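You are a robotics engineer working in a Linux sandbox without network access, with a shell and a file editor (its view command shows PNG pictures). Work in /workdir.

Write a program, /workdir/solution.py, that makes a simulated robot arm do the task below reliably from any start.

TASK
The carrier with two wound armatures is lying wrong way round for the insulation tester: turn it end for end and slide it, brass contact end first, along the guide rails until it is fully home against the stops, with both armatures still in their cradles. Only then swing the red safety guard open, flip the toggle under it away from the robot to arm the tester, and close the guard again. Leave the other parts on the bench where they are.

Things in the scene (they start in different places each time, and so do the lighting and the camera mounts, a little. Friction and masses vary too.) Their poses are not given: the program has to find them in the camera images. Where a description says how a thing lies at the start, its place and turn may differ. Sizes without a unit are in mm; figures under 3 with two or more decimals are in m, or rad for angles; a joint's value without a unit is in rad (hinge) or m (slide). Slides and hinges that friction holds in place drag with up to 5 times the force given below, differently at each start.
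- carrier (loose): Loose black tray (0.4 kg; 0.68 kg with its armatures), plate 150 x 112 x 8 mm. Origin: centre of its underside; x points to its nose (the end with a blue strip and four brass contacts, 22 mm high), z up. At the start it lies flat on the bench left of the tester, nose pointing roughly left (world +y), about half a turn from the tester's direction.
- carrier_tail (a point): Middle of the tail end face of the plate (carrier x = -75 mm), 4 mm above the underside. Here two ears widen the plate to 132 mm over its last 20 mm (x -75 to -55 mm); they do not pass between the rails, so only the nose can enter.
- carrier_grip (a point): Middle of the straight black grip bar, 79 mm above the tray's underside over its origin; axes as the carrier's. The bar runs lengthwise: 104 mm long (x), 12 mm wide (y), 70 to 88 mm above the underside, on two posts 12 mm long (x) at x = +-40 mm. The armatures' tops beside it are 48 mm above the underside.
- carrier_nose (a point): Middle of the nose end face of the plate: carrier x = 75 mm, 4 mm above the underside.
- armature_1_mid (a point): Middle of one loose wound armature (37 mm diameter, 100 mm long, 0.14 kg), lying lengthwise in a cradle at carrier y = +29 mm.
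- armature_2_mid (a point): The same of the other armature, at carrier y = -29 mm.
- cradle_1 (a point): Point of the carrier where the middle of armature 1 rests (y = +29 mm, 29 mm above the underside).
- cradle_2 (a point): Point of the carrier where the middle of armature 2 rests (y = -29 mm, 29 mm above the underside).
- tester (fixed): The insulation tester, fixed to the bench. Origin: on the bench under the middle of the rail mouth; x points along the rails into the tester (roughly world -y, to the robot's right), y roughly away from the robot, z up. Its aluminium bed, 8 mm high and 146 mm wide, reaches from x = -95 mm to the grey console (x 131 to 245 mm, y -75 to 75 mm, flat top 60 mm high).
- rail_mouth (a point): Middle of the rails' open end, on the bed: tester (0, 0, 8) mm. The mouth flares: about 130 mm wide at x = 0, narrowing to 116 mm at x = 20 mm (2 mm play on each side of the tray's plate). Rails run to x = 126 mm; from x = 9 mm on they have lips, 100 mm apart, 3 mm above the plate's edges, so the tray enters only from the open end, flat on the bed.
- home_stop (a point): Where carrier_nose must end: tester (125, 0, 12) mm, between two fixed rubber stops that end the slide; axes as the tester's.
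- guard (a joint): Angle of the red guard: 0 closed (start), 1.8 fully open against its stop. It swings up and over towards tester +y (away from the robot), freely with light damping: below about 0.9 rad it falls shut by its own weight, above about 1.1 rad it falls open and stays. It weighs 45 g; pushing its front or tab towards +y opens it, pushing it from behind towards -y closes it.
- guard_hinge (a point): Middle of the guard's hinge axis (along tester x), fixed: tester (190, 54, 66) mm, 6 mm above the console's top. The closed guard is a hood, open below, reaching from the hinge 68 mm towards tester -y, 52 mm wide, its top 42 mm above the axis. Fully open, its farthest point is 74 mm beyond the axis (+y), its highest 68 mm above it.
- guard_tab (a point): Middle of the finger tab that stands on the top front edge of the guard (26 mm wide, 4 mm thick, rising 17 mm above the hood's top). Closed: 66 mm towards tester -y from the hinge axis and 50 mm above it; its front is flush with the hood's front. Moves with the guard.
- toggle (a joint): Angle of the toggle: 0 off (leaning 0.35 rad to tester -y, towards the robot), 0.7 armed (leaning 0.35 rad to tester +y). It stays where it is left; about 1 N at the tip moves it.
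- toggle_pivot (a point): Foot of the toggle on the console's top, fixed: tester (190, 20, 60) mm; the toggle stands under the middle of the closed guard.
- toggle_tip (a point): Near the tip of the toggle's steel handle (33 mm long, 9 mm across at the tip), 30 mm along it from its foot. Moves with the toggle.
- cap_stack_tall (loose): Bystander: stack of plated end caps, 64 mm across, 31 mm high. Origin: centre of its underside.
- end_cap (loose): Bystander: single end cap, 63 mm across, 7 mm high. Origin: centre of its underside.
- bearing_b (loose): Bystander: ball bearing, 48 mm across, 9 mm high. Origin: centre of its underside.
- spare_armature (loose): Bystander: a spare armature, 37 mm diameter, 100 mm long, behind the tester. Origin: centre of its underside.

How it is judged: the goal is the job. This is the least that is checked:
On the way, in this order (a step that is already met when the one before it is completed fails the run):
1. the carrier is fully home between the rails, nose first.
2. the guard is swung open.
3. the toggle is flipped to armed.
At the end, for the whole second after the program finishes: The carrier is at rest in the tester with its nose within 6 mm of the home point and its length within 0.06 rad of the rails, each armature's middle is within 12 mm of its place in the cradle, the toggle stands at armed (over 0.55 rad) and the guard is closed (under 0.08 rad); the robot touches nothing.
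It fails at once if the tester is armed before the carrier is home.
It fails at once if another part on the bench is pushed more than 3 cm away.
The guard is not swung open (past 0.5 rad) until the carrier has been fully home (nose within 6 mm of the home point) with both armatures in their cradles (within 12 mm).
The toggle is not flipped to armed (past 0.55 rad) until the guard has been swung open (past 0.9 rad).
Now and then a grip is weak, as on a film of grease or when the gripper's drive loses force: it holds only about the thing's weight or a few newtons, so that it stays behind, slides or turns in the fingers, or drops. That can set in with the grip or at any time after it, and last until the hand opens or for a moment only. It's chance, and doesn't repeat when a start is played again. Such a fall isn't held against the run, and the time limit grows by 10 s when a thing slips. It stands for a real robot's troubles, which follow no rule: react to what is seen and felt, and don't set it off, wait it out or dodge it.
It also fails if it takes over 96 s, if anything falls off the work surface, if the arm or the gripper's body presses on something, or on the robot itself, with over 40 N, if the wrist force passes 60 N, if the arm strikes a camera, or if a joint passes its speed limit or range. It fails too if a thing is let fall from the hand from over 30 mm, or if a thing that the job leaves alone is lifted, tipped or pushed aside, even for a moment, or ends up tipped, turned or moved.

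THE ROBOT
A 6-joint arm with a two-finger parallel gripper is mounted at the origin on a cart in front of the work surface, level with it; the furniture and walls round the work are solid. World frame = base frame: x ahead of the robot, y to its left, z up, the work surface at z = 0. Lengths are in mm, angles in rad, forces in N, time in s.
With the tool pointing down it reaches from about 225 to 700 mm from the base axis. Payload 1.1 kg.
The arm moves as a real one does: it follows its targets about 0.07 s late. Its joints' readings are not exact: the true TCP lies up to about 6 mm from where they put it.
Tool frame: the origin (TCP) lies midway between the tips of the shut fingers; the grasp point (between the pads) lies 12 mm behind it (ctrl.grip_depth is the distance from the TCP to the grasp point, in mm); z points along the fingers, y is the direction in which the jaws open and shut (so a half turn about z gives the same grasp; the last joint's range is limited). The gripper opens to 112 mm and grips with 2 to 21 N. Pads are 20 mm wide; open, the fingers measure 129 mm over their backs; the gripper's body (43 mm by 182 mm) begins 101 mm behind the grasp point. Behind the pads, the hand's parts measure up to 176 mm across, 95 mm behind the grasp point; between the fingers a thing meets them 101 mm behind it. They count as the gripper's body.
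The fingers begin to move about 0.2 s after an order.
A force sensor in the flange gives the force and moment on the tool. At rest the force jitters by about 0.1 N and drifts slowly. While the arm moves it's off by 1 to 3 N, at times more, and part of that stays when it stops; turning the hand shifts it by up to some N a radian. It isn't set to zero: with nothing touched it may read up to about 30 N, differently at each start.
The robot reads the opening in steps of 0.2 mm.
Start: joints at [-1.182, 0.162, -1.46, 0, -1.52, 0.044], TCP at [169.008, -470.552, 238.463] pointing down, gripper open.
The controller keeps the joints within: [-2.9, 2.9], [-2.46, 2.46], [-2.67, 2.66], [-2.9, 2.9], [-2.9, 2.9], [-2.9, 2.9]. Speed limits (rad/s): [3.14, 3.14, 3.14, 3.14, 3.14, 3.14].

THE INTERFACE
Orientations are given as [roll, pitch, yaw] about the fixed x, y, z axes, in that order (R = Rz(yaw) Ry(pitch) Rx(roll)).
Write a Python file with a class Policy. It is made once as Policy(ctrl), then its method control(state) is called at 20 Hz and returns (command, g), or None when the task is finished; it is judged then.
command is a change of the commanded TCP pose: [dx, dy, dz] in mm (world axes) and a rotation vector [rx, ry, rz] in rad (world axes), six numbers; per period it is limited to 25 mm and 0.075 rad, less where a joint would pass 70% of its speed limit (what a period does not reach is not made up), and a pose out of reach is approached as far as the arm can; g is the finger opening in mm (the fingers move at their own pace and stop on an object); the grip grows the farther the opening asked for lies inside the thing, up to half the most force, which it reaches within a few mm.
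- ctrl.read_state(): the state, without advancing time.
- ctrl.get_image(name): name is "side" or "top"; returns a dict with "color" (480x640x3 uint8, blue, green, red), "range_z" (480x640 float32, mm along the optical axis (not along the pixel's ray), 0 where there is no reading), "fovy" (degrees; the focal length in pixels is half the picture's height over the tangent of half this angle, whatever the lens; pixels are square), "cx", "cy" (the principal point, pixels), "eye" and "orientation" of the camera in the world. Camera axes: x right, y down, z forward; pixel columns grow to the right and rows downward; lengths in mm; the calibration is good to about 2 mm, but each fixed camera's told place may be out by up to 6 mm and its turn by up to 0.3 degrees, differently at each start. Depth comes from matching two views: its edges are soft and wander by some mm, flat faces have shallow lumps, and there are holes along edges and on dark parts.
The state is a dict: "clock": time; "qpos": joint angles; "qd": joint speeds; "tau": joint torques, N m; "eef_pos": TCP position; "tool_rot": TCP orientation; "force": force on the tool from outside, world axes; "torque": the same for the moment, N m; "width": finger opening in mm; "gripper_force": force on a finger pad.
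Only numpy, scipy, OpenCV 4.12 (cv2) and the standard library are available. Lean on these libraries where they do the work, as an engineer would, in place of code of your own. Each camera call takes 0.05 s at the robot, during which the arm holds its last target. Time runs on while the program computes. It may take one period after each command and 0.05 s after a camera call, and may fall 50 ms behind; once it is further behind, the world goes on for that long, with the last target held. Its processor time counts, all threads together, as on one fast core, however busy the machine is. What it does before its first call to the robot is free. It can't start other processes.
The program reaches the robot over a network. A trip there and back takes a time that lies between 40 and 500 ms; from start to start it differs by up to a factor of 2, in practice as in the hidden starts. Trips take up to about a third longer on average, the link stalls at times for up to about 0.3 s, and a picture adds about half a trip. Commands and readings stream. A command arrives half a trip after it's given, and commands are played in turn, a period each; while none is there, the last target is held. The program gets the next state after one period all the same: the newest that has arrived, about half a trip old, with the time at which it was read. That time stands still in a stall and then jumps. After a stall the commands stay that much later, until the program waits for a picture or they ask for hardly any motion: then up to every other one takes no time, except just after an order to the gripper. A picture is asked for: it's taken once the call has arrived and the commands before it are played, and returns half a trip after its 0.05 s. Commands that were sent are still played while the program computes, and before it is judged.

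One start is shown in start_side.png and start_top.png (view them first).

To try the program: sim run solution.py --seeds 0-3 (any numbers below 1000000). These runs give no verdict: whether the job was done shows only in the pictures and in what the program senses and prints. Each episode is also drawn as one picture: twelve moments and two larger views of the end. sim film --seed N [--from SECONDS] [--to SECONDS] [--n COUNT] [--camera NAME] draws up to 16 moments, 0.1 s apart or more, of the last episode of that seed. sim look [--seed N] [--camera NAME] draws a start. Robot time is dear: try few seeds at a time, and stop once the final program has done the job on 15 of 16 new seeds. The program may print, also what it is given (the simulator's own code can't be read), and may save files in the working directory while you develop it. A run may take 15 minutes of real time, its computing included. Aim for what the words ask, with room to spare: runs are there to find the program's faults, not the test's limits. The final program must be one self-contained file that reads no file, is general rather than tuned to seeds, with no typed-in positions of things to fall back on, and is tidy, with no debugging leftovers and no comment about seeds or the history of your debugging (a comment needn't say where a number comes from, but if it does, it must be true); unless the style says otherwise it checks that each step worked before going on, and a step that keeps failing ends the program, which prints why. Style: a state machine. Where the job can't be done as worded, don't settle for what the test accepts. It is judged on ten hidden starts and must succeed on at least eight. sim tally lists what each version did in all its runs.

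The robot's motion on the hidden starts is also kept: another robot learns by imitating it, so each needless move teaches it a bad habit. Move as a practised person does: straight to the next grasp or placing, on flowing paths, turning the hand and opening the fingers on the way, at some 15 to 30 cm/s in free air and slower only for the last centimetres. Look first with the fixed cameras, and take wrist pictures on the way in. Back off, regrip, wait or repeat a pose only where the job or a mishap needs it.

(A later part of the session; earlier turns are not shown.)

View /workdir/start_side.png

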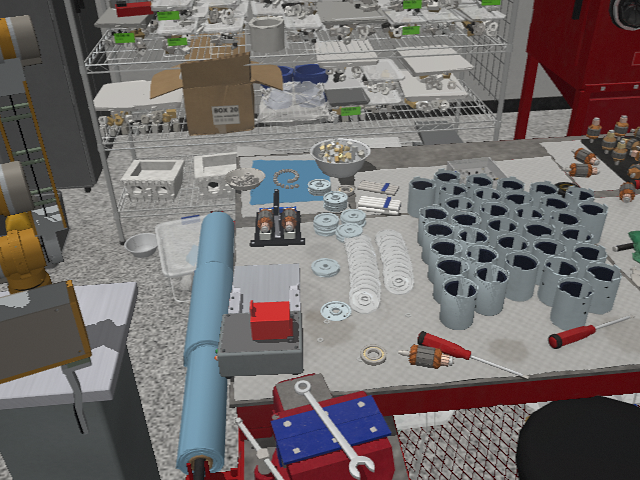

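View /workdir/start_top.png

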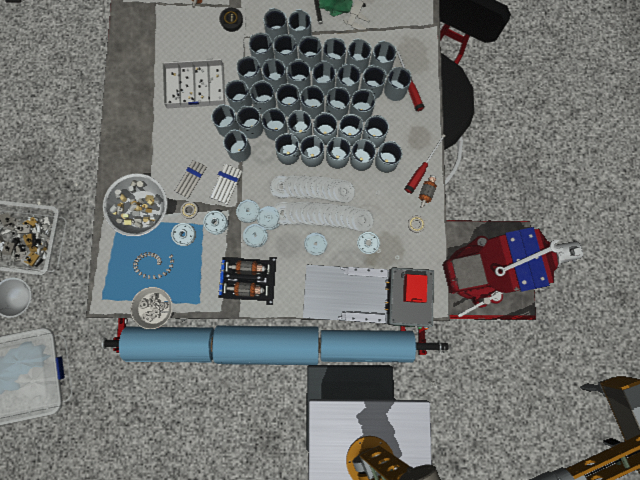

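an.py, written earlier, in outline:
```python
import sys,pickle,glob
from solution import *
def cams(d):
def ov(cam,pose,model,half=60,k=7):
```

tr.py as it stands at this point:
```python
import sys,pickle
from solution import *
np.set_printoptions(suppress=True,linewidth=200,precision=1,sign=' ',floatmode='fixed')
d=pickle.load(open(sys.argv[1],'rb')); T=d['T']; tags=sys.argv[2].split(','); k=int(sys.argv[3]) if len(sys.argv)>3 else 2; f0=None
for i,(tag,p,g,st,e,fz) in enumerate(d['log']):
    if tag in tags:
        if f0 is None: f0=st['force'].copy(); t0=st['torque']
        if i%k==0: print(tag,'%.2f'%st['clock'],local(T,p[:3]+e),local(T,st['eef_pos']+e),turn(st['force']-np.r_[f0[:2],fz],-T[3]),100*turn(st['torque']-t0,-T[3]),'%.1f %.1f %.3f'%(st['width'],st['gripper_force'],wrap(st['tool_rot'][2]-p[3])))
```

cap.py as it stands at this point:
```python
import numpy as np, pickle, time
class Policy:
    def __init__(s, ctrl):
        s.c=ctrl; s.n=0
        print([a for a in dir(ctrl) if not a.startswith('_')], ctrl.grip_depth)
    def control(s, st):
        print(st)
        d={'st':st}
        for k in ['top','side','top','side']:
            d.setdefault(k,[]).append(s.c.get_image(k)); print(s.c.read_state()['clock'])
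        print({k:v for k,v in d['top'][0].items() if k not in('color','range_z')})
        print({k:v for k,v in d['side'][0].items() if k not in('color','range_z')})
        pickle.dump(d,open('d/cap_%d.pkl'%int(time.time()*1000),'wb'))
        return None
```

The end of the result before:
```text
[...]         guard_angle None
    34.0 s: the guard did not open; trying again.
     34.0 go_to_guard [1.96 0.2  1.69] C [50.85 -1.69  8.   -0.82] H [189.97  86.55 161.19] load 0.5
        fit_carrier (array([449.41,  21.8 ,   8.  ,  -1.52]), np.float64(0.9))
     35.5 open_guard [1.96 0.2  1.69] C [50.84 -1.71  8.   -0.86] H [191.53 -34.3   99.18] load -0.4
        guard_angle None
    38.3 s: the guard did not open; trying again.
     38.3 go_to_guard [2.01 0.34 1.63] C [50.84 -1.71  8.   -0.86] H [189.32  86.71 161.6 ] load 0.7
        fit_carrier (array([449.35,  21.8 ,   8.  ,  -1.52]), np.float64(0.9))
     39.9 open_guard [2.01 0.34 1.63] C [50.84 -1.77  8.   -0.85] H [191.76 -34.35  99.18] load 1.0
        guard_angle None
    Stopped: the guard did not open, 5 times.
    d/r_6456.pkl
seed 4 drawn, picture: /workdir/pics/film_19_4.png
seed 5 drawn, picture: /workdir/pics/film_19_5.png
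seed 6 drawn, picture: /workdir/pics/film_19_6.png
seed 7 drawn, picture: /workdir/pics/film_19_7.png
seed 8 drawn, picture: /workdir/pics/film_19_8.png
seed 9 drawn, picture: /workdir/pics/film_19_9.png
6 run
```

```bash
cd /workdir; cat > an6.py <<'E'
from an import *
rows=[]
for f in sys.argv[1:]:
    d=pickle.load(open(f,'rb')); T=d['T']; t,s=cams(d); r=[]
    ims=[d['ims'][1][2]]+[i[2] for i in d['ims'] if i[0]=='open_guard'][:1]+[d['ims'][-1][2]]
    for im in ims:
        s.update(im); u=s.pixels(place(T,[190,50,90])).astype(int); sl=np.s_[u[1]-45:u[1]+45,u[0]-50:u[0]+50]
        m=np.zeros_like(im['color']); m[s.red()]=(0,0,255); m[...,0]=255*(s.depth==0)
        r+=[cv2.resize(a[sl],None,fx=3,fy=3,interpolation=0) for a in (im['color'],m)]
    s.update(ims[0]); print(sample(s.bgr,s.pixels(place(T,[[[216,20,85],[190,20,108]]]))))
    rows.append(np.hstack(r))
cv2.imwrite('d/a.png',np.vstack(rows))
E
python3 an6.py d/r_280.pkl d/r_6456.pkl d/r_14714.pkl d/r_2799.pkl;  python3 tr.py d/r_6456.pkl carry,line_up,slide 2 | head -75; python3 tr.py d/r_6441.pkl slide 2
```

View /workdir/d/a.png

```text
[[[ 47.56  50.19 125.  ]
  [ 58.45  62.59 220.09]]]
[[[ 44.85  46.44  97.75]
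  [ 56.62  59.47 197.47]]]
[[[ 35.16  34.44  96.44]
  [ 45.96  46.85 189.24]]]
[[[ 14.13  18.43 100.13]
  [ 34.38  39.42 222.  ]]]
carry 6.31 [-323.9   34.3   67.4] [-324.5   35.3   64.6] [-0.1 -0.3 -0.4] [-1.1  0.3 -0.4] 11.9 10.5 -0.001
carry 6.41 [-323.9   34.3   73.1] [-324.5   35.3   64.6] [ 0.1  0.2 -1.4] [ 6.1 -1.0 -0.1] 11.9 10.5 -0.001
carry 6.51 [-323.6   34.3   81.2] [-324.2   34.8   64.8] [-1.1  2.0 -4.5] [27.8 11.3 -1.3] 11.9 10.5 0.001
carry 6.58 [-322.0   34.0   84.5] [-322.1   32.1   65.2] [-0.7 -0.8 -6.5] [-3.3 -0.6 -2.1] 11.9 10.5 0.025
carry 6.71 [-317.8   33.4   84.6] [-319.2   28.8   72.6] [ 1.3 -1.9 -6.2] [-28.4 -24.0  -1.2] 11.9 10.5 0.092
carry 6.81 [-312.1   32.5   84.6] [-321.4   32.1   80.6] [ 0.3 -1.4 -4.7] [-7.9 -4.0 -0.5] 11.9 10.5 0.162
carry 6.90 [-304.5   31.4   84.6] [-320.4   34.0   84.5] [-0.0 -0.5 -5.3] [-5.1 -7.4  0.2] 11.9 10.5 0.230
carry 6.99 [-296.3   30.2   84.6] [-316.5   34.1   85.6] [-0.3 -2.0 -5.4] [-4.2 -6.9  0.6] 11.9 10.5 0.290
carry 7.11 [-288.0   28.9   84.6] [-308.4   33.0   85.6] [ 0.4 -0.1 -7.1] [ -1.6 -10.3   2.4] 11.9 10.5 0.292
carry 7.21 [-279.7   27.7   84.6] [-299.7   31.3   85.6] [ 0.4  0.0 -5.6] [  1.6 -13.9   2.9] 11.9 10.5 0.295
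carry 7.29 [-271.5   26.5   84.6] [-292.1   29.5   85.6] [ 0.6 -0.0 -6.1] [  3.7 -15.1   5.2] 11.9 10.5 0.316
carry 7.39 [-263.2   25.2   84.6] [-283.7   28.2   85.6] [-0.4 -0.9 -5.0] [  4.7 -17.8   7.2] 11.9 10.5 0.316
carry 7.50 [-255.0   24.0   84.6] [-275.0   27.1   85.8] [-0.0 -0.6 -6.4] [  3.0 -21.3   9.6] 11.9 10.5 0.305
carry 7.61 [-246.7   22.8   84.6] [-266.4   26.1   85.8] [-1.8 -0.3 -5.7] [  5.3 -21.0  12.5] 11.9 10.5 0.302
carry 7.71 [-238.5   21.6   84.6] [-258.0   24.6   85.9] [-1.6  0.7 -5.3] [  3.2 -24.5  14.3] 11.9 10.5 0.304
carry 7.78 [-230.2   20.3   84.6] [-251.8   23.8   85.9] [-1.4  0.0 -6.2] [  5.2 -24.3  15.8] 11.9 10.5 0.334
carry 7.91 [-221.9   19.1   84.6] [-241.5   22.3   86.0] [-1.1  0.7 -6.7] [  4.2 -27.8  19.0] 11.9 10.5 0.300
carry 8.01 [-213.7   17.9   84.6] [-233.3   21.0   86.0] [-0.8  1.5 -5.8] [  4.4 -30.0  21.1] 11.9 10.5 0.299
carry 8.11 [-205.4   16.6   84.6] [-225.0   19.8   86.1] [-1.4  0.5 -5.8] [  4.0 -30.9  23.3] 11.9 10.5 0.299
carry 8.20 [-197.2   15.4   84.6] [-217.5   18.7   86.1] [-0.1  2.4 -6.6] [  2.2 -34.3  25.8] 11.9 10.5 0.309
carry 8.30 [-188.9   14.2   84.6] [-209.2   17.5   86.2] [-0.7  2.0 -5.6] [  0.4 -35.0  26.2] 11.9 10.5 0.309
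carry 8.39 [-180.7   12.9   84.6] [-201.7   16.4   86.2] [-0.7  1.7 -6.8] [ -0.4 -36.6  27.7] 11.9 10.5 0.319
carry 8.51 [-172.4   11.7   84.6] [-192.0   15.0   86.3] [-1.1  1.7 -5.1] [ -2.9 -38.3  28.5] 11.9 10.5 0.298
carry 8.61 [-164.1   10.5   84.6] [-183.8   13.8   86.4] [-0.8  1.6 -6.2] [ -4.1 -38.9  28.1] 11.9 10.5 0.298
carry 8.71 [-155.9    9.2   84.6] [-175.8   12.9   86.4] [-1.2  2.3 -5.6] [ -5.5 -38.1  32.4] 11.9 10.5 0.314
carry 8.80 [-147.6    8.0   84.6] [-168.3   11.8   86.5] [-1.0  2.3 -5.3] [ -8.2 -39.7  30.5] 11.9 10.5 0.321
carry 8.89 [-139.4    6.8   84.6] [-160.7   10.6   86.5] [-0.6  4.6 -5.6] [-11.2 -40.5  28.9] 11.9 10.5 0.329
carry 9.00 [-131.1    5.5   84.6] [-151.8    9.3   86.5] [-0.1  2.8 -5.9] [-12.3 -42.1  30.4] 11.9 10.5 0.319
carry 9.11 [-122.9    4.3   84.6] [-142.8    8.0   86.6] [ 1.5  1.8 -6.1] [-15.5 -39.1  29.3] 11.9 10.5 0.310
carry 9.21 [-114.6    3.1   84.6] [-134.6    6.8   86.6] [ 0.5  3.0 -5.2] [-16.8 -38.5  28.5] 11.9 10.5 0.310
carry 9.30 [-106.8    1.9   84.6] [-127.0    5.6   86.6] [ 0.8  2.9 -6.5] [-18.3 -40.9  28.1] 11.9 10.5 0.312
carry 9.41 [-100.8    1.0   84.6] [-118.1    4.3   86.7] [ 1.1  2.7 -6.4] [-20.5 -38.2  25.5] 11.9 10.5 0.266
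carry 9.48 [-96.4   0.4  84.5] [-111.9    3.4   86.7] [ 2.3  3.0 -5.9] [-23.8 -37.6  24.9] 11.9 10.5 0.240
carry 9.59 [-94.4   0.1  80.9] [-103.3    2.4   86.7] [ 2.0  1.6 -6.0] [-27.7 -36.2  22.7] 11.9 10.5 0.148
carry 9.71 [-94.0   0.0  74.7] [-96.3   1.8  86.7] [ 2.1  2.5 -5.6] [-30.0 -28.0  20.7] 11.9 10.5 0.059
line_up 9.80 [-94.0   0.0  73.9] [-93.4   1.7  85.6] [ 3.0  2.9 -4.8] [-26.1 -39.7  20.4] 11.9 10.5 0.015
line_up 9.90 [-94.0   0.0  73.9] [-92.7   2.0  81.4] [ 2.4  3.2 -4.6] [-24.6 -33.0  19.1] 11.9 10.5 -0.003
line_up 10.01 [-94.0   0.0  73.9] [-92.7   1.9  76.4] [ 1.6  2.4 -6.7] [-24.8 -32.8  20.2] 11.9 10.5 -0.005
line_up 10.10 [-90.6  -0.9  74.9] [-89.4   0.4  76.7] [ 2.2  2.3 -5.6] [-26.1 -32.4  19.5] 11.9 10.5 -0.005
slide 10.43 [-87.9  -1.1  74.9] [-90.4  -1.0  75.2] [ 2.3  2.6 -5.7] [-25.0 -34.4  20.0] 11.9 10.5 -0.001
slide 10.54 [-83.9  -1.2  74.9] [-90.7  -0.8  75.0] [ 2.2  2.5 -5.6] [-26.8 -33.0  20.9] 11.9 10.5 -0.001
slide 10.64 [-80.0  -1.3  74.9] [-90.7  -0.5  74.6] [ 2.3  2.7 -6.0] [-25.9 -32.0  21.6] 11.9 10.5 0.002
slide 10.75 [-76.1  -1.3  74.9] [-89.4  -0.8  73.8] [ 0.9  2.5 -4.7] [-27.8  -7.9  18.7] 11.9 10.5 0.006
slide 10.85 [-72.2  -1.3  74.9] [-84.3  -1.3  73.7] [ 1.8  2.7 -4.3] [-27.5 -22.2  19.5] 11.9 10.5 0.004
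slide 10.93 [-68.3  -1.3  74.9] [-80.0  -1.6  73.7] [ 2.3  2.5 -5.4] [-25.7 -31.1  19.7] 11.9 10.5 0.003
slide 11.04 [-64.4  -1.3  74.9] [-74.5  -1.7  73.8] [ 1.8  2.5 -6.5] [-25.9 -34.0  20.9] 11.9 10.5 0.001
slide 11.15 [-60.5  -1.3  74.9] [-69.4  -1.4  74.2] [ 2.1  2.0 -5.8] [-24.9 -34.1  22.0] 11.9 10.5 -0.001
slide 11.24 [-56.0  -1.3  74.9] [-65.3  -1.2  74.6] [ 2.4  3.0 -5.9] [-25.1 -34.0  20.1] 11.9 10.5 -0.002
slide 11.34 [-49.7  -1.3  74.9] [-61.1  -1.1  74.8] [ 1.6  2.5 -6.0] [-19.6 -24.9  20.0] 11.9 10.5 -0.002
slide 11.44 [-40.7  -1.3  74.9] [-59.7  -0.9  75.5] [-1.7  2.3 -4.2] [-31.1  31.6  15.0] 11.9 10.5 0.001
slide 11.53 [-31.0  -1.3  74.9] [-54.5  -0.5  75.9] [ 1.9  3.8 -5.1] [-14.5 -26.9  25.9] 11.9 10.5 0.011
slide 11.65 [-21.2  -1.3  75.1] [-45.0  -0.6  75.7] [ 1.2  2.1 -5.0] [-13.7 -10.5  20.6] 11.9 10.5 0.003
slide 11.73 [-11.4  -1.3  75.1] [-36.7  -0.4  75.7] [ 0.3  3.6 -5.0] [-7.5 -8.9 22.9] 11.9 10.5 -0.000
slide 11.84 [-1.6 -1.3 75.1] [-25.8  -0.3  75.8] [ 0.7  3.3 -4.2] [-0.6 -5.5 19.5] 11.9 10.5 -0.001
slide 11.95 [ 8.2 -1.3 75.4] [-15.1  -0.2  75.9] [ 0.0  4.6 -4.0] [ 8.2 -0.9 17.7] 11.9 10.5 -0.001
slide 12.04 [18.0 -1.3 75.6] [-6.1 -0.2 75.9] [ 1.0  4.0 -3.9] [ 14.0   7.0  16.7] 11.9 10.5 -0.001
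slide 12.12 [27.7 -1.3 75.9] [ 1.2 -0.2 75.9] [-1.4  4.3 -4.8] [ 20.6   9.4  16.3] 11.9 10.5 -0.001
slide 12.25 [36.5 -1.3 76.0] [14.3 -0.2 76.0] [ 0.6  5.3 -4.7] [ 28.6  11.5  12.1] 11.9 10.5 -0.001
slide 12.34 [42.3 -1.3 76.1] [19.7 -0.2 76.0] [ 0.4  4.8 -3.6] [29.9 -6.1 15.4] 11.9 10.5 -0.003
slide 12.45 [46.1 -1.3 76.1] [ 24.7   0.1  76.6] [-3.7  5.3 -3.5] [ 34.7  67.6   9.0] 11.9 10.5 0.000
slide 12.55 [46.8 -1.3 76.1] [ 30.3   0.2  76.6] [-8.1  6.3 -3.4] [  38.4  182.2    9.8] 11.9 10.5 0.001
slide 12.65 [41.0 -1.3 75.8] [ 32.0   0.3  76.7] [-12.7   6.2  -3.4] [  41.4  249.8   11.5] 12.1 10.5 0.005
slide 12.74 [30.9 -1.3 75.2] [ 34.7   0.3  76.8] [-12.3   6.0  -3.1] [  33.1  251.8   10.4] 12.1 10.5 0.007
slide 12.85 [25.1 -1.3 74.9] [ 36.0   0.3  76.8] [-12.0   5.3  -2.9] [  34.3  238.6   10.3] 12.1 10.5 0.008
slide 18.93 [27.9 -1.9 75.1] [27.3 -1.5 73.5] [ 1.8  6.0 -4.6] [ 63.2 -34.3  23.6] 11.9 10.5 0.003
slide 19.03 [31.2 -0.3 74.6] [27.4 -1.7 73.7] [ 2.3  6.2 -4.6] [ 67.4 -33.3  23.7] 12.1 10.6 0.009
slide 19.14 [ 38.1   0.7  74.2] [27.4 -1.9 73.8] [ 2.5  6.1 -4.9] [ 64.1 -32.1  23.6] 12.1 10.6 0.014
slide 19.23 [ 43.4   0.7  74.2] [28.2 -2.1 74.0] [ 1.2  4.2 -6.0] [43.3 -8.4 21.0] 12.1 10.6 0.005
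slide 19.32 [ 46.4   0.7  74.2] [32.1 -1.4 74.1] [-1.3  4.8 -4.9] [ 19.6  18.6  15.0] 11.9 10.5 -0.001
slide 19.43 [ 49.4   0.7  74.2] [40.5 -1.3 73.7] [ 1.3  3.9 -5.6] [ 12.5 -20.2  15.8] 11.9 10.5 -0.003
slide 19.54 [ 52.3   0.7  74.2] [45.0 -1.1 73.7] [ 1.3  4.0 -6.1] [  2.5 -14.0  14.6] 11.9 10.5 -0.003
slide 19.64 [ 53.2   0.7  74.2] [48.3 -1.0 73.6] [ 1.1  2.8 -5.5] [ -5.9 -19.8  15.9] 11.9 10.5 -0.002
slide 19.73 [ 53.2   0.7  74.2] [51.3 -0.9 73.5] [ 1.4  2.7 -5.8] [-13.3 -28.2  15.3] 11.9 10.5 -0.001
slide 19.84 [ 53.2   0.7  74.2] [52.3 -0.3 74.0] [-0.8  2.5 -4.6] [-27.2  31.0  11.4] 11.9 10.5 -0.001
slide 19.94 [ 53.2   0.7  74.2] [52.3 -0.3 74.0] [-0.9  2.2 -4.7] [-26.1  29.9  10.3] 11.9 10.5 -0.000
slide 11.38 [-92.5  -3.0  73.4] [-93.6  -2.6  73.3] [ 0.0  0.0 -6.5] [ 0.0  0.0  0.0] 11.9 10.5 -0.000
slide 11.48 [-88.8  -1.8  73.4] [-93.4  -3.1  73.3] [ 0.2 -0.1 -6.4] [-2.8 -1.3 -1.8] 11.9 10.5 -0.000
slide 11.57 [-84.9  -1.2  73.4] [-93.3  -3.4  73.3] [ 0.4 -0.1 -6.7] [-2.5 -2.3 -0.3] 11.9 10.5 -0.000
slide 11.69 [-80.9  -1.0  73.4] [-93.2  -3.4  73.3] [ 0.5  0.4 -6.4] [-2.7  0.1 -1.8] 11.9 10.5 0.003
slide 11.79 [-77.0  -1.0  73.4] [-90.6  -2.0  73.2] [ 0.5  0.2 -6.3] [  4.0 -11.4   0.2] 11.9 10.5 0.007
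slide 11.89 [-73.0  -1.0  73.4] [-85.1  -1.0  72.3] [-0.0 -0.4 -6.7] [ 1.1 -1.8 -0.7] 11.9 10.5 0.005
slide 11.97 [-69.1  -1.0  73.4] [-81.0  -0.8  72.2] [ 0.2 -0.4 -6.4] [ 3.1 -2.4 -1.5] 11.9 10.5 0.002
slide 12.07 [-65.1  -1.0  73.4] [-76.6  -1.1  72.3] [ 0.3 -0.6 -6.7] [-0.7 -3.3 -1.1] 11.9 10.5 0.001
slide 12.19 [-61.2  -1.0  73.4] [-71.8  -1.4  72.5] [-0.1 -0.3 -7.0] [-5.2 -1.5 -0.3] 11.9 10.5 0.000
slide 12.22 [-57.2  -1.0  73.4] [-70.5  -1.3  72.7] [-0.2 -0.3 -6.7] [-2.6 -2.3  0.2] 11.9 10.5 0.000
slide 12.37 [-52.1  -1.0  73.4] [-65.3  -0.9  73.2] [ 0.4  0.3 -6.2] [-2.1  0.4 -0.2] 11.9 10.5 0.000
slide 12.49 [-44.8  -1.0  73.4] [-61.3  -1.2  73.4] [ 0.8  0.5 -6.5] [  6.3 -25.9  -1.6] 11.9 10.5 -0.003
slide 12.59 [-35.1  -1.0  73.4] [-60.7  -1.9  73.4] [ 0.2  0.4 -6.4] [-3.1  6.7 -0.7] 11.9 10.5 -0.002
slide 12.69 [-25.2  -1.0  73.4] [-57.8  -1.3  73.4] [ 0.1 -1.0 -7.2] [  2.5 -11.1   1.4] 11.9 10.5 0.004
slide 12.78 [-15.3  -1.0  73.4] [-53.2  -0.7  73.6] [-0.1  0.1 -6.7] [ 2.7  2.5 -1.6] 11.9 10.5 0.004
slide 12.89 [-5.5 -1.0 73.4] [-43.4  -1.0  73.5] [-0.9 -0.7 -6.7] [-2.6  5.3 -1.6] 11.9 10.5 0.003
slide 12.99 [ 4.4 -1.0 73.4] [-33.1  -1.1  73.4] [ 0.0 -0.6 -7.3] [-3.0 -0.5 -2.4] 11.9 10.5 0.002
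slide 13.07 [14.3 -1.0 73.4] [-24.5  -1.0  73.4] [ 0.0  0.7 -7.3] [-1.9 -0.6 -0.5] 11.9 10.5 0.001
slide 13.17 [24.1 -1.0 73.4] [-15.2  -0.9  73.4] [-0.8  0.8 -7.1] [ 0.1 -0.5 -1.3] 11.9 10.5 0.000
slide 13.29 [33.9 -1.0 73.4] [-2.8 -0.9 73.4] [ 0.6 -0.1 -7.3] [-2.8 -2.8 -0.9] 11.9 10.5 0.000
slide 13.40 [41.3 -1.0 73.4] [ 7.8 -0.9 73.4] [-0.0 -0.1 -7.7] [-0.4 -0.8 -0.5] 11.9 10.5 0.000
slide 13.49 [46.1 -1.0 73.4] [16.8 -1.0 73.4] [-0.7 -0.2 -7.2] [-0.3 -1.1 -0.4] 11.9 10.5 0.000
slide 13.58 [49.3 -1.0 73.4] [25.8 -1.0 73.4] [-0.5 -0.3 -7.1] [-3.2 -0.5 -0.6] 11.9 10.5 0.000
slide 13.70 [52.3 -1.0 73.4] [37.1 -1.0 73.4] [ 0.1 -0.5 -7.4] [-0.0 -0.9 -0.5] 11.9 10.5 -0.001
slide 13.78 [53.1 -1.0 73.4] [44.6 -0.9 73.4] [ 1.9 -0.1 -6.4] [  1.6 -34.4  -0.5] 11.9 10.5 -0.006
slide 13.90 [53.1 -1.0 73.4] [45.8 -1.4 73.5] [-1.9 -0.5 -6.7] [-4.5 15.1  0.4] 11.9 10.5 -0.003
slide 14.00 [53.1 -1.0 73.4] [47.5 -1.1 74.0] [-3.8 -1.0 -5.6] [-11.2  69.3  -4.0] 11.9 10.5 -0.002
slide 14.07 [52.4 -1.0 73.2] [48.2 -1.1 74.4] [-6.5 -1.3 -4.0] [-18.4 134.1  -8.3] 11.9 10.5 -0.001
slide 14.19 [49.9 -1.0 72.3] [48.3 -1.1 74.4] [-7.2 -1.1 -4.5] [-19.6 138.3  -8.9] 11.9 10.5 -0.000
slide 14.29 [49.2 -1.0 72.1] [48.3 -1.1 74.4] [-7.2 -1.1 -4.4] [-19.8 138.6 -10.4] 11.9 10.5 0.000
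slide 14.38 [49.2 -1.0 72.1] [48.2 -1.1 74.4] [-5.2 -0.9 -4.8] [-14.0 101.4 -10.6] 11.9 10.5 -0.000
slide 14.46 [49.2 -1.0 72.1] [48.1 -1.1 74.3] [-3.9 -0.7 -4.9] [-11.3  66.9  -7.4] 11.9 10.5 -0.001
Exception ignored on flushing sys.stdout:
BrokenPipeError: [Errno 32] Broken pipe
```

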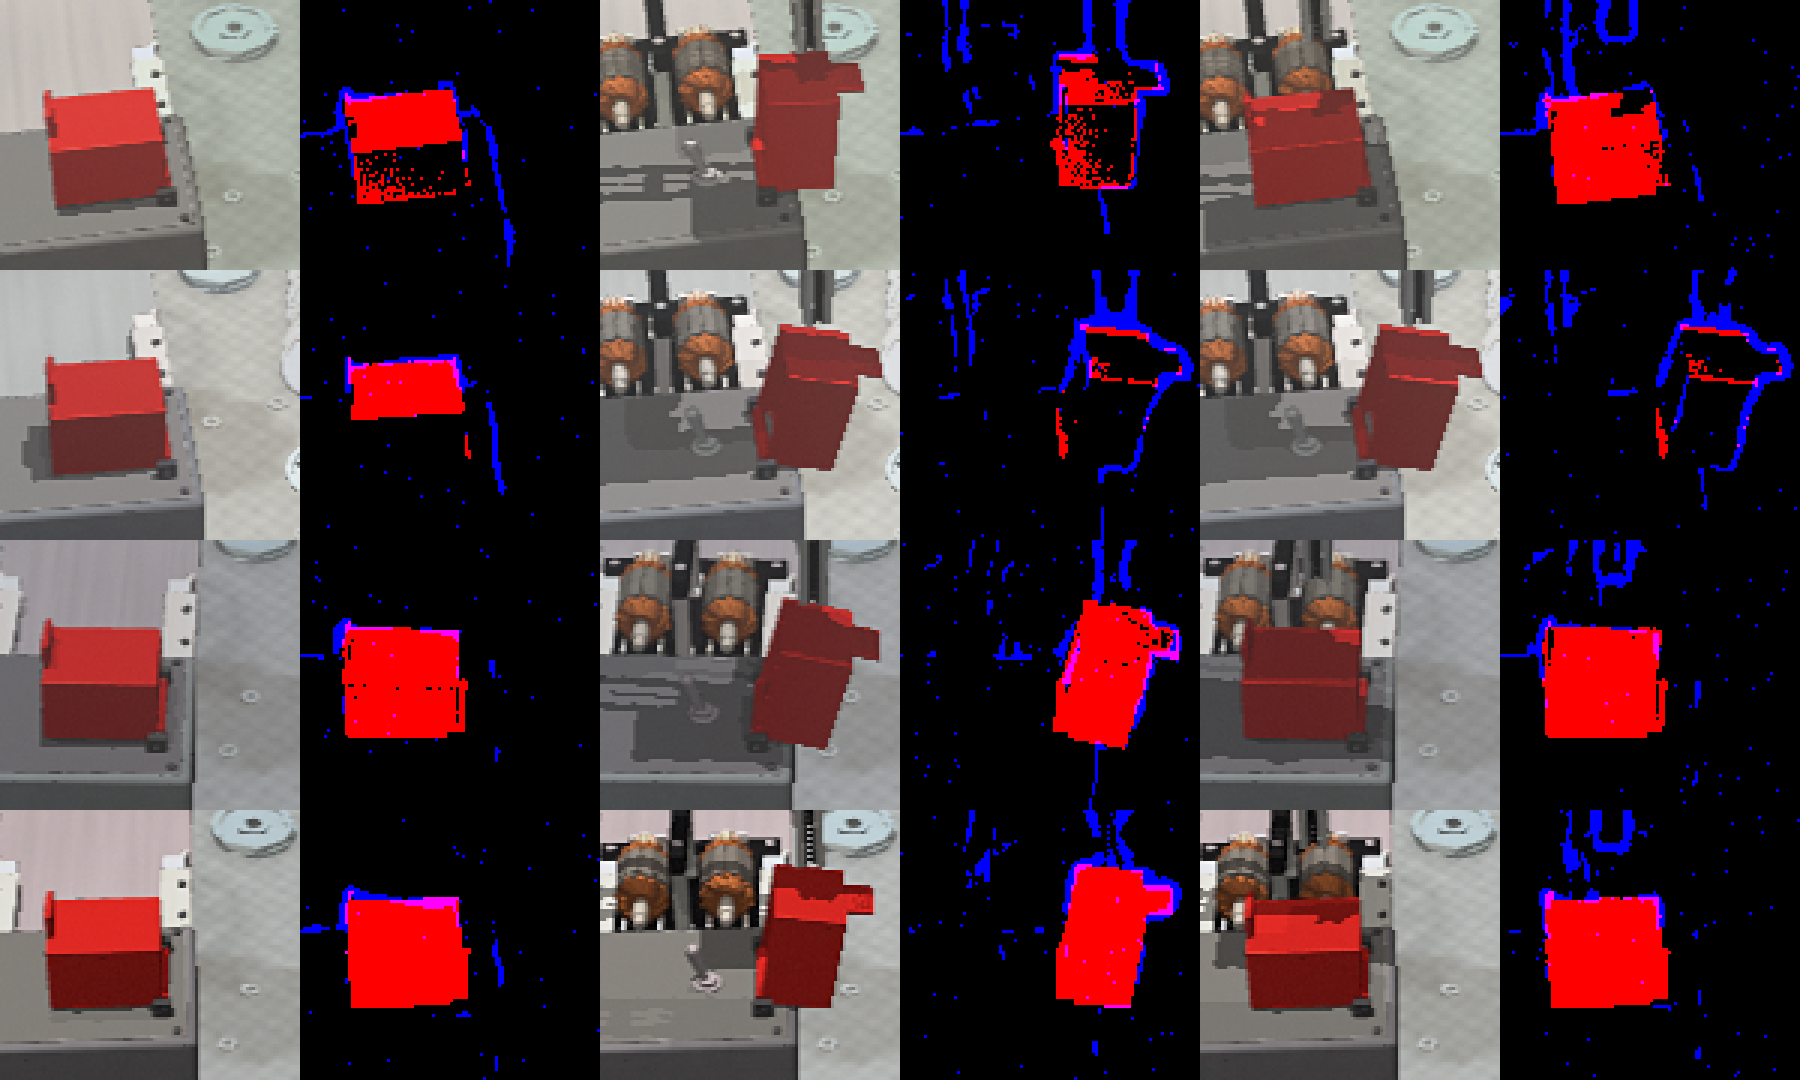

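```bash
cd /workdir; cat > cap.py <<'E'
import pickle, time
class Policy:
    def __init__(s, ctrl): s.c=ctrl
    def control(s, st):
        pickle.dump({k:[s.c.get_image(k)] for k in ('top','side')},open('d/cap_2%d.pkl'%abs(st['force'][0]*1e4),'wb'))
E
sim run cap.py --seeds 100-119 | tail -1
cat > probe_tail.py <<'E'

class Policy(Policy):
    def slide(self):
        grip = local(self.carrier, self.hand[:3]); yaw = self.hand[3] - self.carrier_in_tester()[3]
        pose=lambda x,y=0: np.r_[place(self.tester, [x + grip[0], grip[1]+y, 0])[:2], self.held_z + BED_Z+FLOAT, yaw]
        yield from self.move([pose(-45)],35); yield from self.wait(.5)
        f0=self.force; out=[]
        for p in [*trajectory([pose(-45),pose(-45,4.5)],5,1),*trajectory([pose(-45,4.5),pose(-45,-4.5)],5,1),*trajectory([pose(-45,-4.5),pose(-45,0)],5,1)]:
            yield p
            out.append((local(self.tester,self.hand[:3])[1]-grip[1],(self.force-f0)[1]))
        print(' '.join('%.1f:%.1f'%o for o in out[::2]))
        yield from self.move([pose(-45)-up(2)],35); yield from self.wait(.6); self.opening=50; yield from self.wait(.6)
        yield from self.move([pose(-45)+up(100),pose(190)+up(100)],300)
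        self.look('top'); self.find_carrier(); print(self.carrier_in_tester())
        return None
E
cat solution.py probe_tail.py dbg_tail.py > dbg.py; sim run dbg.py --seeds 6-9 | grep -v guard_angle
```

```text
20 run
seed 6: ran (22.17 s, 0.29 s of it while the program computed)
  peaks (forces smoothed over 0.04 s; joint_speed as a share of its limit): {'wrist_N': 7.66, 'joint_speed': 0.39}
  printed:
      0.0 survey
        fit_tester (array([436.63,  81.07,   0.  ,  -1.58]), np.float64(0.9375))
        fit_tester (array([440.49,  87.14,   0.  ,  -1.58]), np.float64(0.8717948717948718))
        fit_carrier (array([466.41, 384.36,   0.  ,   2.16]), np.float64(1.0))
      0.0 reach [0. 0. 0.] C [-300.44   25.86    0.   -254.7 ] H [ 554.86 -265.65  235.46] load -1.8
      5.8 grip [4.88 3.66 2.4 ] C [-300.44   25.86    0.   -254.7 ] H [-304.17   30.38   67.02] load -1.9
      6.6 carry [4.88 3.66 2.4 ] C [-300.44   25.86    0.   -254.7 ] H [-300.5    27.38   64.39] load 1.4
        lift 38.95581718837411
     10.7 line_up [4.88 3.66 2.4 ] C [-300.44   25.86    0.   -254.7 ] H [-94.83   1.41  88.99] load 7.1
        fit_nose (array([437.61, 177.86,   9.25,  -1.58]), np.float64(1.0))
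     11.4 slide [1.54 2.98 2.1 ] C [-93.75  -1.57   9.25  -0.03] H [-93.64  -2.6   73.32] load 6.5
    -0.7:-0.3 -0.4:-0.3 0.0:-0.3 0.5:-0.2 0.1:-0.2 -0.3:-0.3 -0.3:-0.4 0.3:-0.5 1.6:-0.5 2.8:-0.4 2.7:-0.5 3.2:-0.9 3.2:-1.4 3.2:-1.6 3.4:-1.9 3.5:-2.4 3.7:-2.9 4.0:-2.6 3.7:-1.9 3.4:-1.3 3.0:-0.8 2.5:-0.3 1.9:-0.2 0.8:0.0 -0.1:0.2 -0.9:0.1 -1.1:0.1 -1.3:-0.0 -1.4:-0.1 -1.7:0.1 -2.1:0.5 -2.5:1.0 -2.7:1.7 -2.7:2.3 -2.8:2.7 -3.0:3.0 -3.2:3.2 -3.2:3.0
        fit_carrier (array([436.91, 122.96,   8.  ,  -1.57]), np.float64(1.0))
    [-38.84  -1.91   8.     0.  ]
    Done: carrier home, tester armed, guard shut.
    d/r_6441.pkl
seed 7: ran (20.65 s, 0.28 s of it while the program computed)
  peaks (forces smoothed over 0.04 s; joint_speed as a share of its limit): {'wrist_N': 7.62, 'joint_speed': 0.4}
  printed:
      0.0 survey
        fit_tester (array([438.5 , 111.02,   0.  ,  -1.62]), np.float64(0.8541666666666666))
        fit_tester (array([437.64, 110.75,   0.  ,  -1.61]), np.float64(0.8571428571428571))
        fit_carrier (array([434.74, 328.47,   0.  ,   1.72]), np.float64(0.9545454545454546))
      0.0 reach [0. 0. 0.] C [-217.24  -12.68    0.   -294.97] H [ 590.89 -243.65  235.46] load -1.3
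      5.4 grip [-1.38 -5.58  0.97] C [-217.24  -12.68    0.   -294.97] H [-211.69  -14.32   65.73] load -1.7
      6.1 carry [-1.38 -5.58  0.97] C [-217.24  -12.68    0.   -294.97] H [-216.58  -11.53   64.78] load 0.2
        lift 20.0
      9.4 line_up [-1.38 -5.58  0.97] C [-217.24  -12.68    0.   -294.97] H [-96.57   0.03  85.2 ] load 6.8
        fit_nose (array([441.06, 207.54,   9.73,  -1.61]), np.float64(1.0))
     10.0 slide [-2.53 -5.45  1.52] C [-96.7   -1.17   9.73  -0.09] H [-94.21  -1.3   75.03] load 6.2
    -0.6:-0.2 -0.4:-0.2 0.0:-0.1 0.7:-0.5 0.3:-0.8 -0.3:-0.6 -0.6:-0.6 0.8:-0.6 2.7:-0.7 3.6:-0.9 3.2:-1.0 3.6:-1.1 3.6:-1.1 3.6:-1.3 3.7:-1.5 3.8:-1.8 3.6:-1.9 3.3:-1.5 3.0:-0.9 2.6:-0.5 1.6:-0.4 0.4:-0.6 -0.5:-0.7 -1.0:-0.6 -1.1:-0.6 -1.2:-0.6 -1.4:-0.4 -1.6:0.1 -1.9:0.9 -2.3:1.5 -2.3:2.0 -2.4:2.6 -2.6:2.9 -2.8:3.0 -3.1:3.0 -3.3:2.6 -3.0:2.2 -2.6:2.1
        fit_carrier (array([437.95, 151.18,   8.  ,  -1.59]), np.float64(1.0))
    [-40.25  -1.85   8.     0.02]
    Done: carrier home, tester armed, guard shut.
    d/r_3487.pkl
seed 8: ran (21.61 s, 0.28 s of it while the program computed)
  peaks (forces smoothed over 0.04 s; joint_speed as a share of its limit): {'wrist_N': 7.69, 'joint_speed': 0.4}
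  printed:
      0.0 survey
        fit_tester (array([440.24, 117.98,   0.  ,  -1.52]), np.float64(0.9777777777777777))
        fit_tester (array([441.94, 109.45,   0.  ,  -1.52]), np.float64(0.8333333333333334))
        fit_carrier (array([502.87, 353.76,   0.  ,   1.46]), np.float64(0.9545454545454546))
      0.0 reach [0. 0. 0.] C [-236.36   74.67    0.    297.53] H [ 567.13 -302.99  235.46] load -10.5
      5.8 grip [ 5.24 -9.29  0.49] C [-236.36   74.67    0.    297.53] H [-226.59   79.17   65.2 ] load -10.5
      6.6 carry [ 5.24 -9.29  0.49] C [-236.36   74.67    0.    297.53] H [-237.07   73.52   64.56] load 0.0
        lift 38.97269558257403
     10.1 line_up [ 5.24 -9.29  0.49] C [-236.36   74.67    0.    297.53] H [-92.73   2.44  89.83] load 6.0
        fit_nose (array([435.9 , 209.88,   9.52,  -1.52]), np.float64(1.0))
     10.8 slide [ 4.22 -8.3   0.35] C [-96.3    0.02   9.52   0.01] H [-95.25  -0.8   73.94] load 6.1
    -0.9:-0.1 -1.0:-0.2 -0.4:-0.1 0.2:-0.0 0.8:-0.1 1.0:-0.3 0.5:-0.2 0.2:-0.2 0.8:-0.6 2.4:-0.7 2.5:-0.5 2.9:-0.7 3.0:-1.4 3.1:-1.9 3.3:-2.1 3.4:-2.3 3.7:-2.2 3.5:-1.8 3.2:-1.5 3.0:-0.9 2.4:-0.4 2.0:-0.2 0.8:-0.2 -0.3:-0.1 -1.0:-0.1 -1.3:-0.2 -1.5:-0.3 -1.6:-0.1 -1.8:0.1 -2.1:0.6 -2.5:1.3 -2.8:1.9 -2.9:2.2 -3.0:2.5 -3.0:2.9 -3.2:3.0 -3.3:2.6 -2.9:2.3
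        fit_carrier (array([436.84, 152.03,   8.  ,  -1.52]), np.float64(0.8333333333333334))
    [-38.49  -2.17   8.    -0.  ]
    Done: carrier home, tester armed, guard shut.
    d/r_280.pkl
seed 9: ran (23.01 s, 0.29 s of it while the program computed)
  peaks (forces smoothed over 0.04 s; joint_speed as a share of its limit): {'wrist_N': 11.95, 'joint_speed': 0.38}
  printed:
      0.0 survey
        fit_tester (array([451.63,  73.79,   0.  ,  -1.51]), np.float64(0.8837209302325582))
        fit_tester (array([444.36,  71.51,   0.  ,  -1.5 ]), np.float64(0.8048780487804879))
        fit_carrier (array([462.35, 398.03,   0.  ,   2.03]), np.float64(0.9545454545454546))
      0.0 reach [0. 0. 0.] C [-323.88   34.3     0.   -274.23] H [ 523.5  -311.48  235.46] load 9.1
      5.6 grip [3.58 4.29 0.52] C [-323.88   34.3     0.   -274.23] H [-327.73   38.01   65.26] load 9.6
      6.3 carry [3.58 4.29 0.52] C [-323.88   34.3     0.   -274.23] H [-324.4   35.6   64.6] load 0.0
        lift 20.0
      9.8 line_up [3.58 4.29 0.52] C [-323.88   34.3     0.   -274.23] H [-93.93   1.26  85.36] load 5.2
        fit_nose (array([444.39, 155.39,  11.21,  -1.51]), np.float64(1.0))
    10.4 s: the carrier has sunk onto the bed; trying again.
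     10.4 take_weight [1.5  0.26 1.38] C [-82.8    1.48  11.21   0.08] H [-90.02  -0.41  76.61] load 0.8
     11.4 line_up [1.5  0.26 1.38] C [-82.8    1.48  11.21   0.08] H [-89.7   -4.89  76.96] load 5.4
        fit_nose (array([444.75, 181.88,   9.55,  -1.51]), np.float64(0.7142857142857143))
     12.0 slide [2.3  1.99 1.4 ] C [-109.22    3.47    9.55    0.04] H [-95.86   0.67  78.06] load 5.7
    1.2:0.1 1.1:0.3 1.1:0.4 1.1:0.7 1.1:0.9 1.2:1.1 1.4:1.0 1.7:0.5 2.0:0.0 2.3:-0.4 2.3:-1.3 2.2:-2.4 2.1:-3.0 2.2:-3.0 2.3:-2.9 2.5:-2.7 2.5:-2.6 2.4:-2.6 2.2:-2.5 1.8:-2.3 1.5:-1.9 1.3:-1.3 0.8:-0.8 0.1:-0.6 -0.4:-0.4 -0.6:0.3 -0.7:1.6 -0.7:2.8 -0.7:3.7 -0.7:4.4 -0.8:5.0 -0.8:5.5 -0.7:5.6 -0.8:5.6 -0.7:5.6 -0.7:5.5 -0.7:4.8 -0.7:3.8
        fit_carrier (array([443.1 ,  95.65,   8.  ,  -1.49]), np.float64(0.8823529411764706))
    [-23.25  -3.47   8.     0.02]
    Done: carrier home, tester armed, guard shut.
    d/r_6456.pkl
seed 6 drawn, picture: /workdir/pics/film_43_6.png
seed 7 drawn, picture: /workdir/pics/film_43_7.png
seed 8 drawn, picture: /workdir/pics/film_43_8.png
seed 9 drawn, picture: /workdir/pics/film_43_9.png
4 run
```

```bash
cd /workdir; cat > an7.py <<'E'
from an import *
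d=pickle.load(open(sys.argv[1],'rb')); T=d['T']; t,s=cams(d); r=[]
for tag,n,im,st in d['ims']:
    if tag in sys.argv[2].split(','):
        c=t if n=='top' else s; c.update(im); u=c.pixels(st['eef_pos']).astype(int)
        r.append(cv2.resize(im['color'][u[1]-55:u[1]+75,u[0]-60:u[0]+60],None,fx=4,fy=4,interpolation=2))
while len(r)%4: r.append(r[0]*0)
cv2.imwrite('d/a.png',np.vstack([np.hstack(r[i:i+4]) for i in range(0,len(r),4)]))
E
python3 an7.py d/r_6456.pkl reach,line_up; python3 tr.py d/r_6456.pkl grip,carry,line_up,take_weight 2
```

View /workdir/d/a.png

```text
grip 5.63 [-325.9   36.2   65.3] [-327.7   38.0   65.1] [-0.5 -0.6 -9.4] [-0.1 -0.5 -0.8] 52.0 0.0 0.000
grip 5.72 [-323.9   34.3   65.0] [-327.7   38.0   65.1] [-0.3 -0.2 -9.4] [-0.2  0.3 -0.0] 52.0 0.0 0.000
grip 5.83 [-323.9   34.3   65.0] [-326.7   36.9   63.8] [-0.7 -0.6 -9.9] [-0.4  1.2 -0.3] 52.0 0.0 -0.000
grip 5.93 [-323.9   34.3   65.0] [-323.3   33.6   63.1] [-0.8 -0.7  0.3] [ 0.9 -0.4 -0.7] 49.9 0.0 -0.001
grip 6.03 [-323.9   34.3   65.0] [-323.0   33.5   63.5] [-1.3  0.1  0.0] [ 0.6 -1.1 -1.3] 39.6 0.0 -0.001
grip 6.12 [-323.9   34.3   65.0] [-323.8   34.6   64.1] [-0.4 -0.3  0.3] [ 0.8 -0.8 -1.2] 26.6 0.0 -0.001
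grip 6.21 [-323.9   34.3   65.0] [-324.1   35.0   64.5] [-0.7 -0.5 -0.1] [ 1.1 -0.2 -0.9] 15.3 0.0 -0.001
carry 6.33 [-323.9   34.3   67.4] [-324.4   35.6   64.6] [-1.4  0.8 -1.4] [ 24.1  18.4   0.5] 11.9 10.5 -0.002
carry 6.43 [-323.9   34.3   73.1] [-324.4   35.6   64.6] [-2.0  1.7 -1.7] [38.2 28.6 -0.7] 11.9 10.5 -0.002
carry 6.53 [-323.6   34.3   81.3] [-323.0   34.0   64.6] [-1.5  1.0 -4.1] [21.8 20.6 -1.0] 11.9 10.5 -0.003
carry 6.61 [-322.0   34.0   84.6] [-321.3   31.9   65.4] [-1.5  0.4 -6.5] [ 11.7   4.4   1.1] 11.9 10.5 0.025
carry 6.73 [-317.8   33.4   84.6] [-318.3   28.3   72.4] [ 0.7 -2.5 -6.0] [-29.3 -24.6  -2.2] 11.9 10.5 0.091
carry 6.83 [-312.1   32.5   84.6] [-321.4   32.3   80.8] [-0.4 -0.1 -5.1] [ 11.5 -13.4  -0.6] 11.9 10.5 0.162
carry 6.92 [-304.5   31.4   84.6] [-320.9   33.0   84.5] [-1.1 -0.7 -4.7] [-5.3  6.8 -0.8] 11.9 10.5 0.233
carry 7.03 [-296.3   30.2   84.6] [-316.5   33.1   85.5] [-1.1 -0.5 -6.8] [ 1.2  0.0  1.0] 11.9 10.5 0.284
carry 7.12 [-288.0   28.9   84.6] [-309.8   32.4   85.6] [-0.8 -0.3 -6.5] [ 4.7 -3.7  2.3] 11.9 10.5 0.304
carry 7.22 [-279.7   27.7   84.6] [-301.2   30.7   85.6] [-1.8  0.5 -6.3] [ 6.1 -6.4  4.5] 11.9 10.5 0.307
carry 7.32 [-271.5   26.5   84.6] [-292.8   28.8   85.6] [-1.0 -0.2 -6.2] [ 9.2 -7.7  5.8] 11.9 10.5 0.318
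carry 7.43 [-263.2   25.2   84.6] [-283.0   27.2   85.6] [-1.3  0.1 -5.7] [  8.7 -10.9   8.9] 11.9 10.5 0.296
carry 7.51 [-255.0   24.0   84.6] [-277.2   26.7   85.7] [-1.3 -0.1 -6.1] [  9.1 -11.8  10.1] 11.9 10.5 0.330
carry 7.62 [-246.7   22.8   84.6] [-267.8   25.4   85.8] [-3.1 -0.3 -6.1] [ 10.4 -12.3  12.1] 11.9 10.5 0.315
carry 7.72 [-238.5   21.6   84.6] [-260.0   24.1   85.8] [-2.3  0.8 -5.4] [  6.4 -17.0  15.1] 11.9 10.5 0.328
carry 7.81 [-230.2   20.3   84.6] [-252.5   23.0   85.9] [-2.4  1.6 -6.4] [  9.6 -17.6  17.4] 11.9 10.5 0.337
carry 7.93 [-221.9   19.1   84.6] [-242.2   21.5   86.0] [-2.7  1.8 -6.0] [  8.2 -19.3  18.9] 11.9 10.5 0.303
carry 8.03 [-213.7   17.9   84.6] [-233.9   20.3   86.0] [-2.0  2.0 -6.4] [  8.8 -22.9  20.1] 11.9 10.5 0.302
carry 8.12 [-205.4   16.6   84.6] [-226.4   19.2   86.1] [-2.4  1.6 -5.3] [  6.7 -23.6  22.2] 11.9 10.5 0.312
carry 8.22 [-197.2   15.4   84.6] [-218.1   18.0   86.1] [-2.2  3.5 -5.9] [  6.2 -26.7  24.8] 11.9 10.5 0.312
carry 8.33 [-188.9   14.2   84.6] [-209.2   16.7   86.2] [-2.0  2.5 -5.6] [  3.1 -26.8  26.3] 11.9 10.5 0.301
carry 8.42 [-180.7   12.9   84.6] [-202.3   15.7   86.2] [-2.3  2.1 -6.6] [  4.3 -29.8  28.2] 11.9 10.5 0.322
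carry 8.53 [-172.4   11.7   84.6] [-192.7   14.3   86.3] [-1.5  1.8 -4.9] [  1.6 -29.9  30.1] 11.9 10.5 0.301
carry 8.63 [-164.1   10.5   84.6] [-184.4   13.1   86.3] [-2.6  2.5 -6.3] [  1.4 -33.0  27.7] 11.9 10.5 0.301
carry 8.72 [-155.9    9.2   84.6] [-177.1   12.4   86.3] [-2.0  2.8 -5.4] [ -0.9 -30.4  32.7] 11.9 10.5 0.326
carry 8.83 [-147.6    8.0   84.6] [-168.3   11.1   86.5] [-1.0  3.0 -5.8] [ -3.9 -30.7  30.5] 11.9 10.5 0.312
carry 8.93 [-139.4    6.8   84.6] [-160.0    9.8   86.4] [-1.4  3.3 -6.2] [ -6.7 -33.9  29.7] 11.9 10.5 0.310
carry 9.03 [-131.1    5.5   84.6] [-152.5    8.7   86.5] [-0.9  2.3 -6.5] [ -7.1 -31.9  31.0] 11.9 10.5 0.321
carry 9.13 [-122.9    4.3   84.6] [-143.5    7.4   86.6] [ 0.0  2.2 -5.8] [-10.6 -32.9  30.0] 11.9 10.5 0.312
carry 9.22 [-114.6    3.1   84.6] [-136.0    6.3   86.6] [-0.6  3.9 -5.4] [-12.8 -31.1  28.7] 11.9 10.5 0.322
carry 9.33 [-106.8    1.9   84.6] [-127.0    5.0   86.6] [-0.6  2.6 -6.8] [-15.2 -30.8  27.4] 11.9 10.5 0.304
carry 9.43 [-100.8    1.0   84.6] [-118.8    3.8   86.7] [ 0.6  2.2 -6.1] [-16.8 -30.3  25.7] 11.9 10.5 0.268
carry 9.52 [-96.4   0.4  84.5] [-111.9    2.8   86.7] [ 0.5  2.3 -6.2] [-18.7 -28.6  23.6] 11.9 10.5 0.232
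carry 9.63 [-94.4   0.1  80.9] [-102.7    1.8   86.7] [ 0.1  2.4 -5.6] [-23.3 -28.2  22.3] 11.9 10.5 0.134
carry 9.73 [-94.0   0.0  74.8] [-97.0   1.3  86.7] [ 0.6  2.9 -4.9] [-23.5 -19.5  21.3] 11.9 10.5 0.061
line_up 9.83 [-94.0   0.0  73.9] [-93.9   1.3  85.4] [ 1.6  3.0 -4.9] [-17.9 -38.8  21.7] 11.9 10.5 0.014
line_up 9.93 [-94.0   0.0  73.9] [-93.3   1.6  80.9] [ 1.2  2.9 -5.3] [-19.8 -28.3  20.7] 11.9 10.5 -0.002
line_up 10.03 [-94.0   0.0  73.9] [-93.5   1.7  76.4] [ 0.9  3.3 -6.7] [-21.5 -25.9  21.1] 11.9 10.5 -0.004
line_up 10.12 [-90.1  -2.3  74.8] [-89.7  -0.7  76.9] [ 0.9  3.0 -4.3] [-22.8 -30.5  20.6] 11.9 10.5 -0.002
take_weight 10.47 [-90.1  -2.3  76.9] [-90.1  -0.4  76.6] [ 1.3  3.7 -0.1] [-23.5 -39.9  19.8] 11.9 10.5 0.005
take_weight 10.57 [-90.1  -2.3  79.1] [-90.1  -0.4  76.5] [ 1.3  4.1  0.7] [-17.2 -40.4  21.1] 11.9 10.5 0.005
take_weight 10.67 [-90.1  -2.3  79.1] [-90.1  -0.5  76.6] [ 1.3  5.2  0.5] [  9.3 -34.9  21.2] 11.9 10.5 0.005
take_weight 10.78 [-90.1  -2.3  79.1] [-89.8  -2.7  76.6] [ 1.6  3.4 -2.6] [  3.9 -20.0  19.7] 11.9 10.5 0.002
take_weight 10.86 [-90.1  -2.3  79.1] [-89.8  -3.4  76.6] [ 0.9  4.3 -2.7] [ 17.5 -23.2  21.7] 11.9 10.5 -0.001
take_weight 10.97 [-90.1  -2.3  79.1] [-89.8  -3.5  76.6] [ 1.0  4.3 -2.8] [ 22.1 -22.9  20.1] 11.9 10.5 -0.002
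take_weight 11.07 [-90.1  -2.3  79.1] [-89.8  -4.0  76.6] [ 0.9  3.5 -4.2] [ 11.3 -23.9  20.0] 11.9 10.5 -0.002
take_weight 11.18 [-90.6  -2.0  79.0] [-89.7  -4.4  76.7] [ 0.9  3.6 -4.6] [ -2.9 -25.0  20.8] 11.9 10.5 -0.001
take_weight 11.27 [-93.5  -0.3  78.1] [-89.7  -4.7  76.8] [ 1.1  2.8 -5.5] [-15.1 -25.9  19.5] 11.9 10.5 -0.001
line_up 11.36 [-94.0   0.0  77.9] [-89.7  -4.9  77.0] [ 1.4  2.7 -5.3] [-20.8 -25.4  20.7] 11.9 10.5 -0.001
line_up 11.47 [-94.0   0.0  77.9] [-91.1  -4.8  78.1] [ 1.8  2.5 -5.1] [-21.8 -25.7  19.7] 11.9 10.5 0.000
line_up 11.57 [-94.0   0.0  77.9] [-94.2  -1.8  78.4] [ 2.0  2.7 -5.5] [-20.9 -25.3  21.1] 11.9 10.5 0.001
line_up 11.67 [-95.7   0.9  77.9] [-98.2   1.0  79.1] [ 1.1  2.4 -5.7] [-19.1 -26.7  22.2] 11.9 10.5 0.006
```

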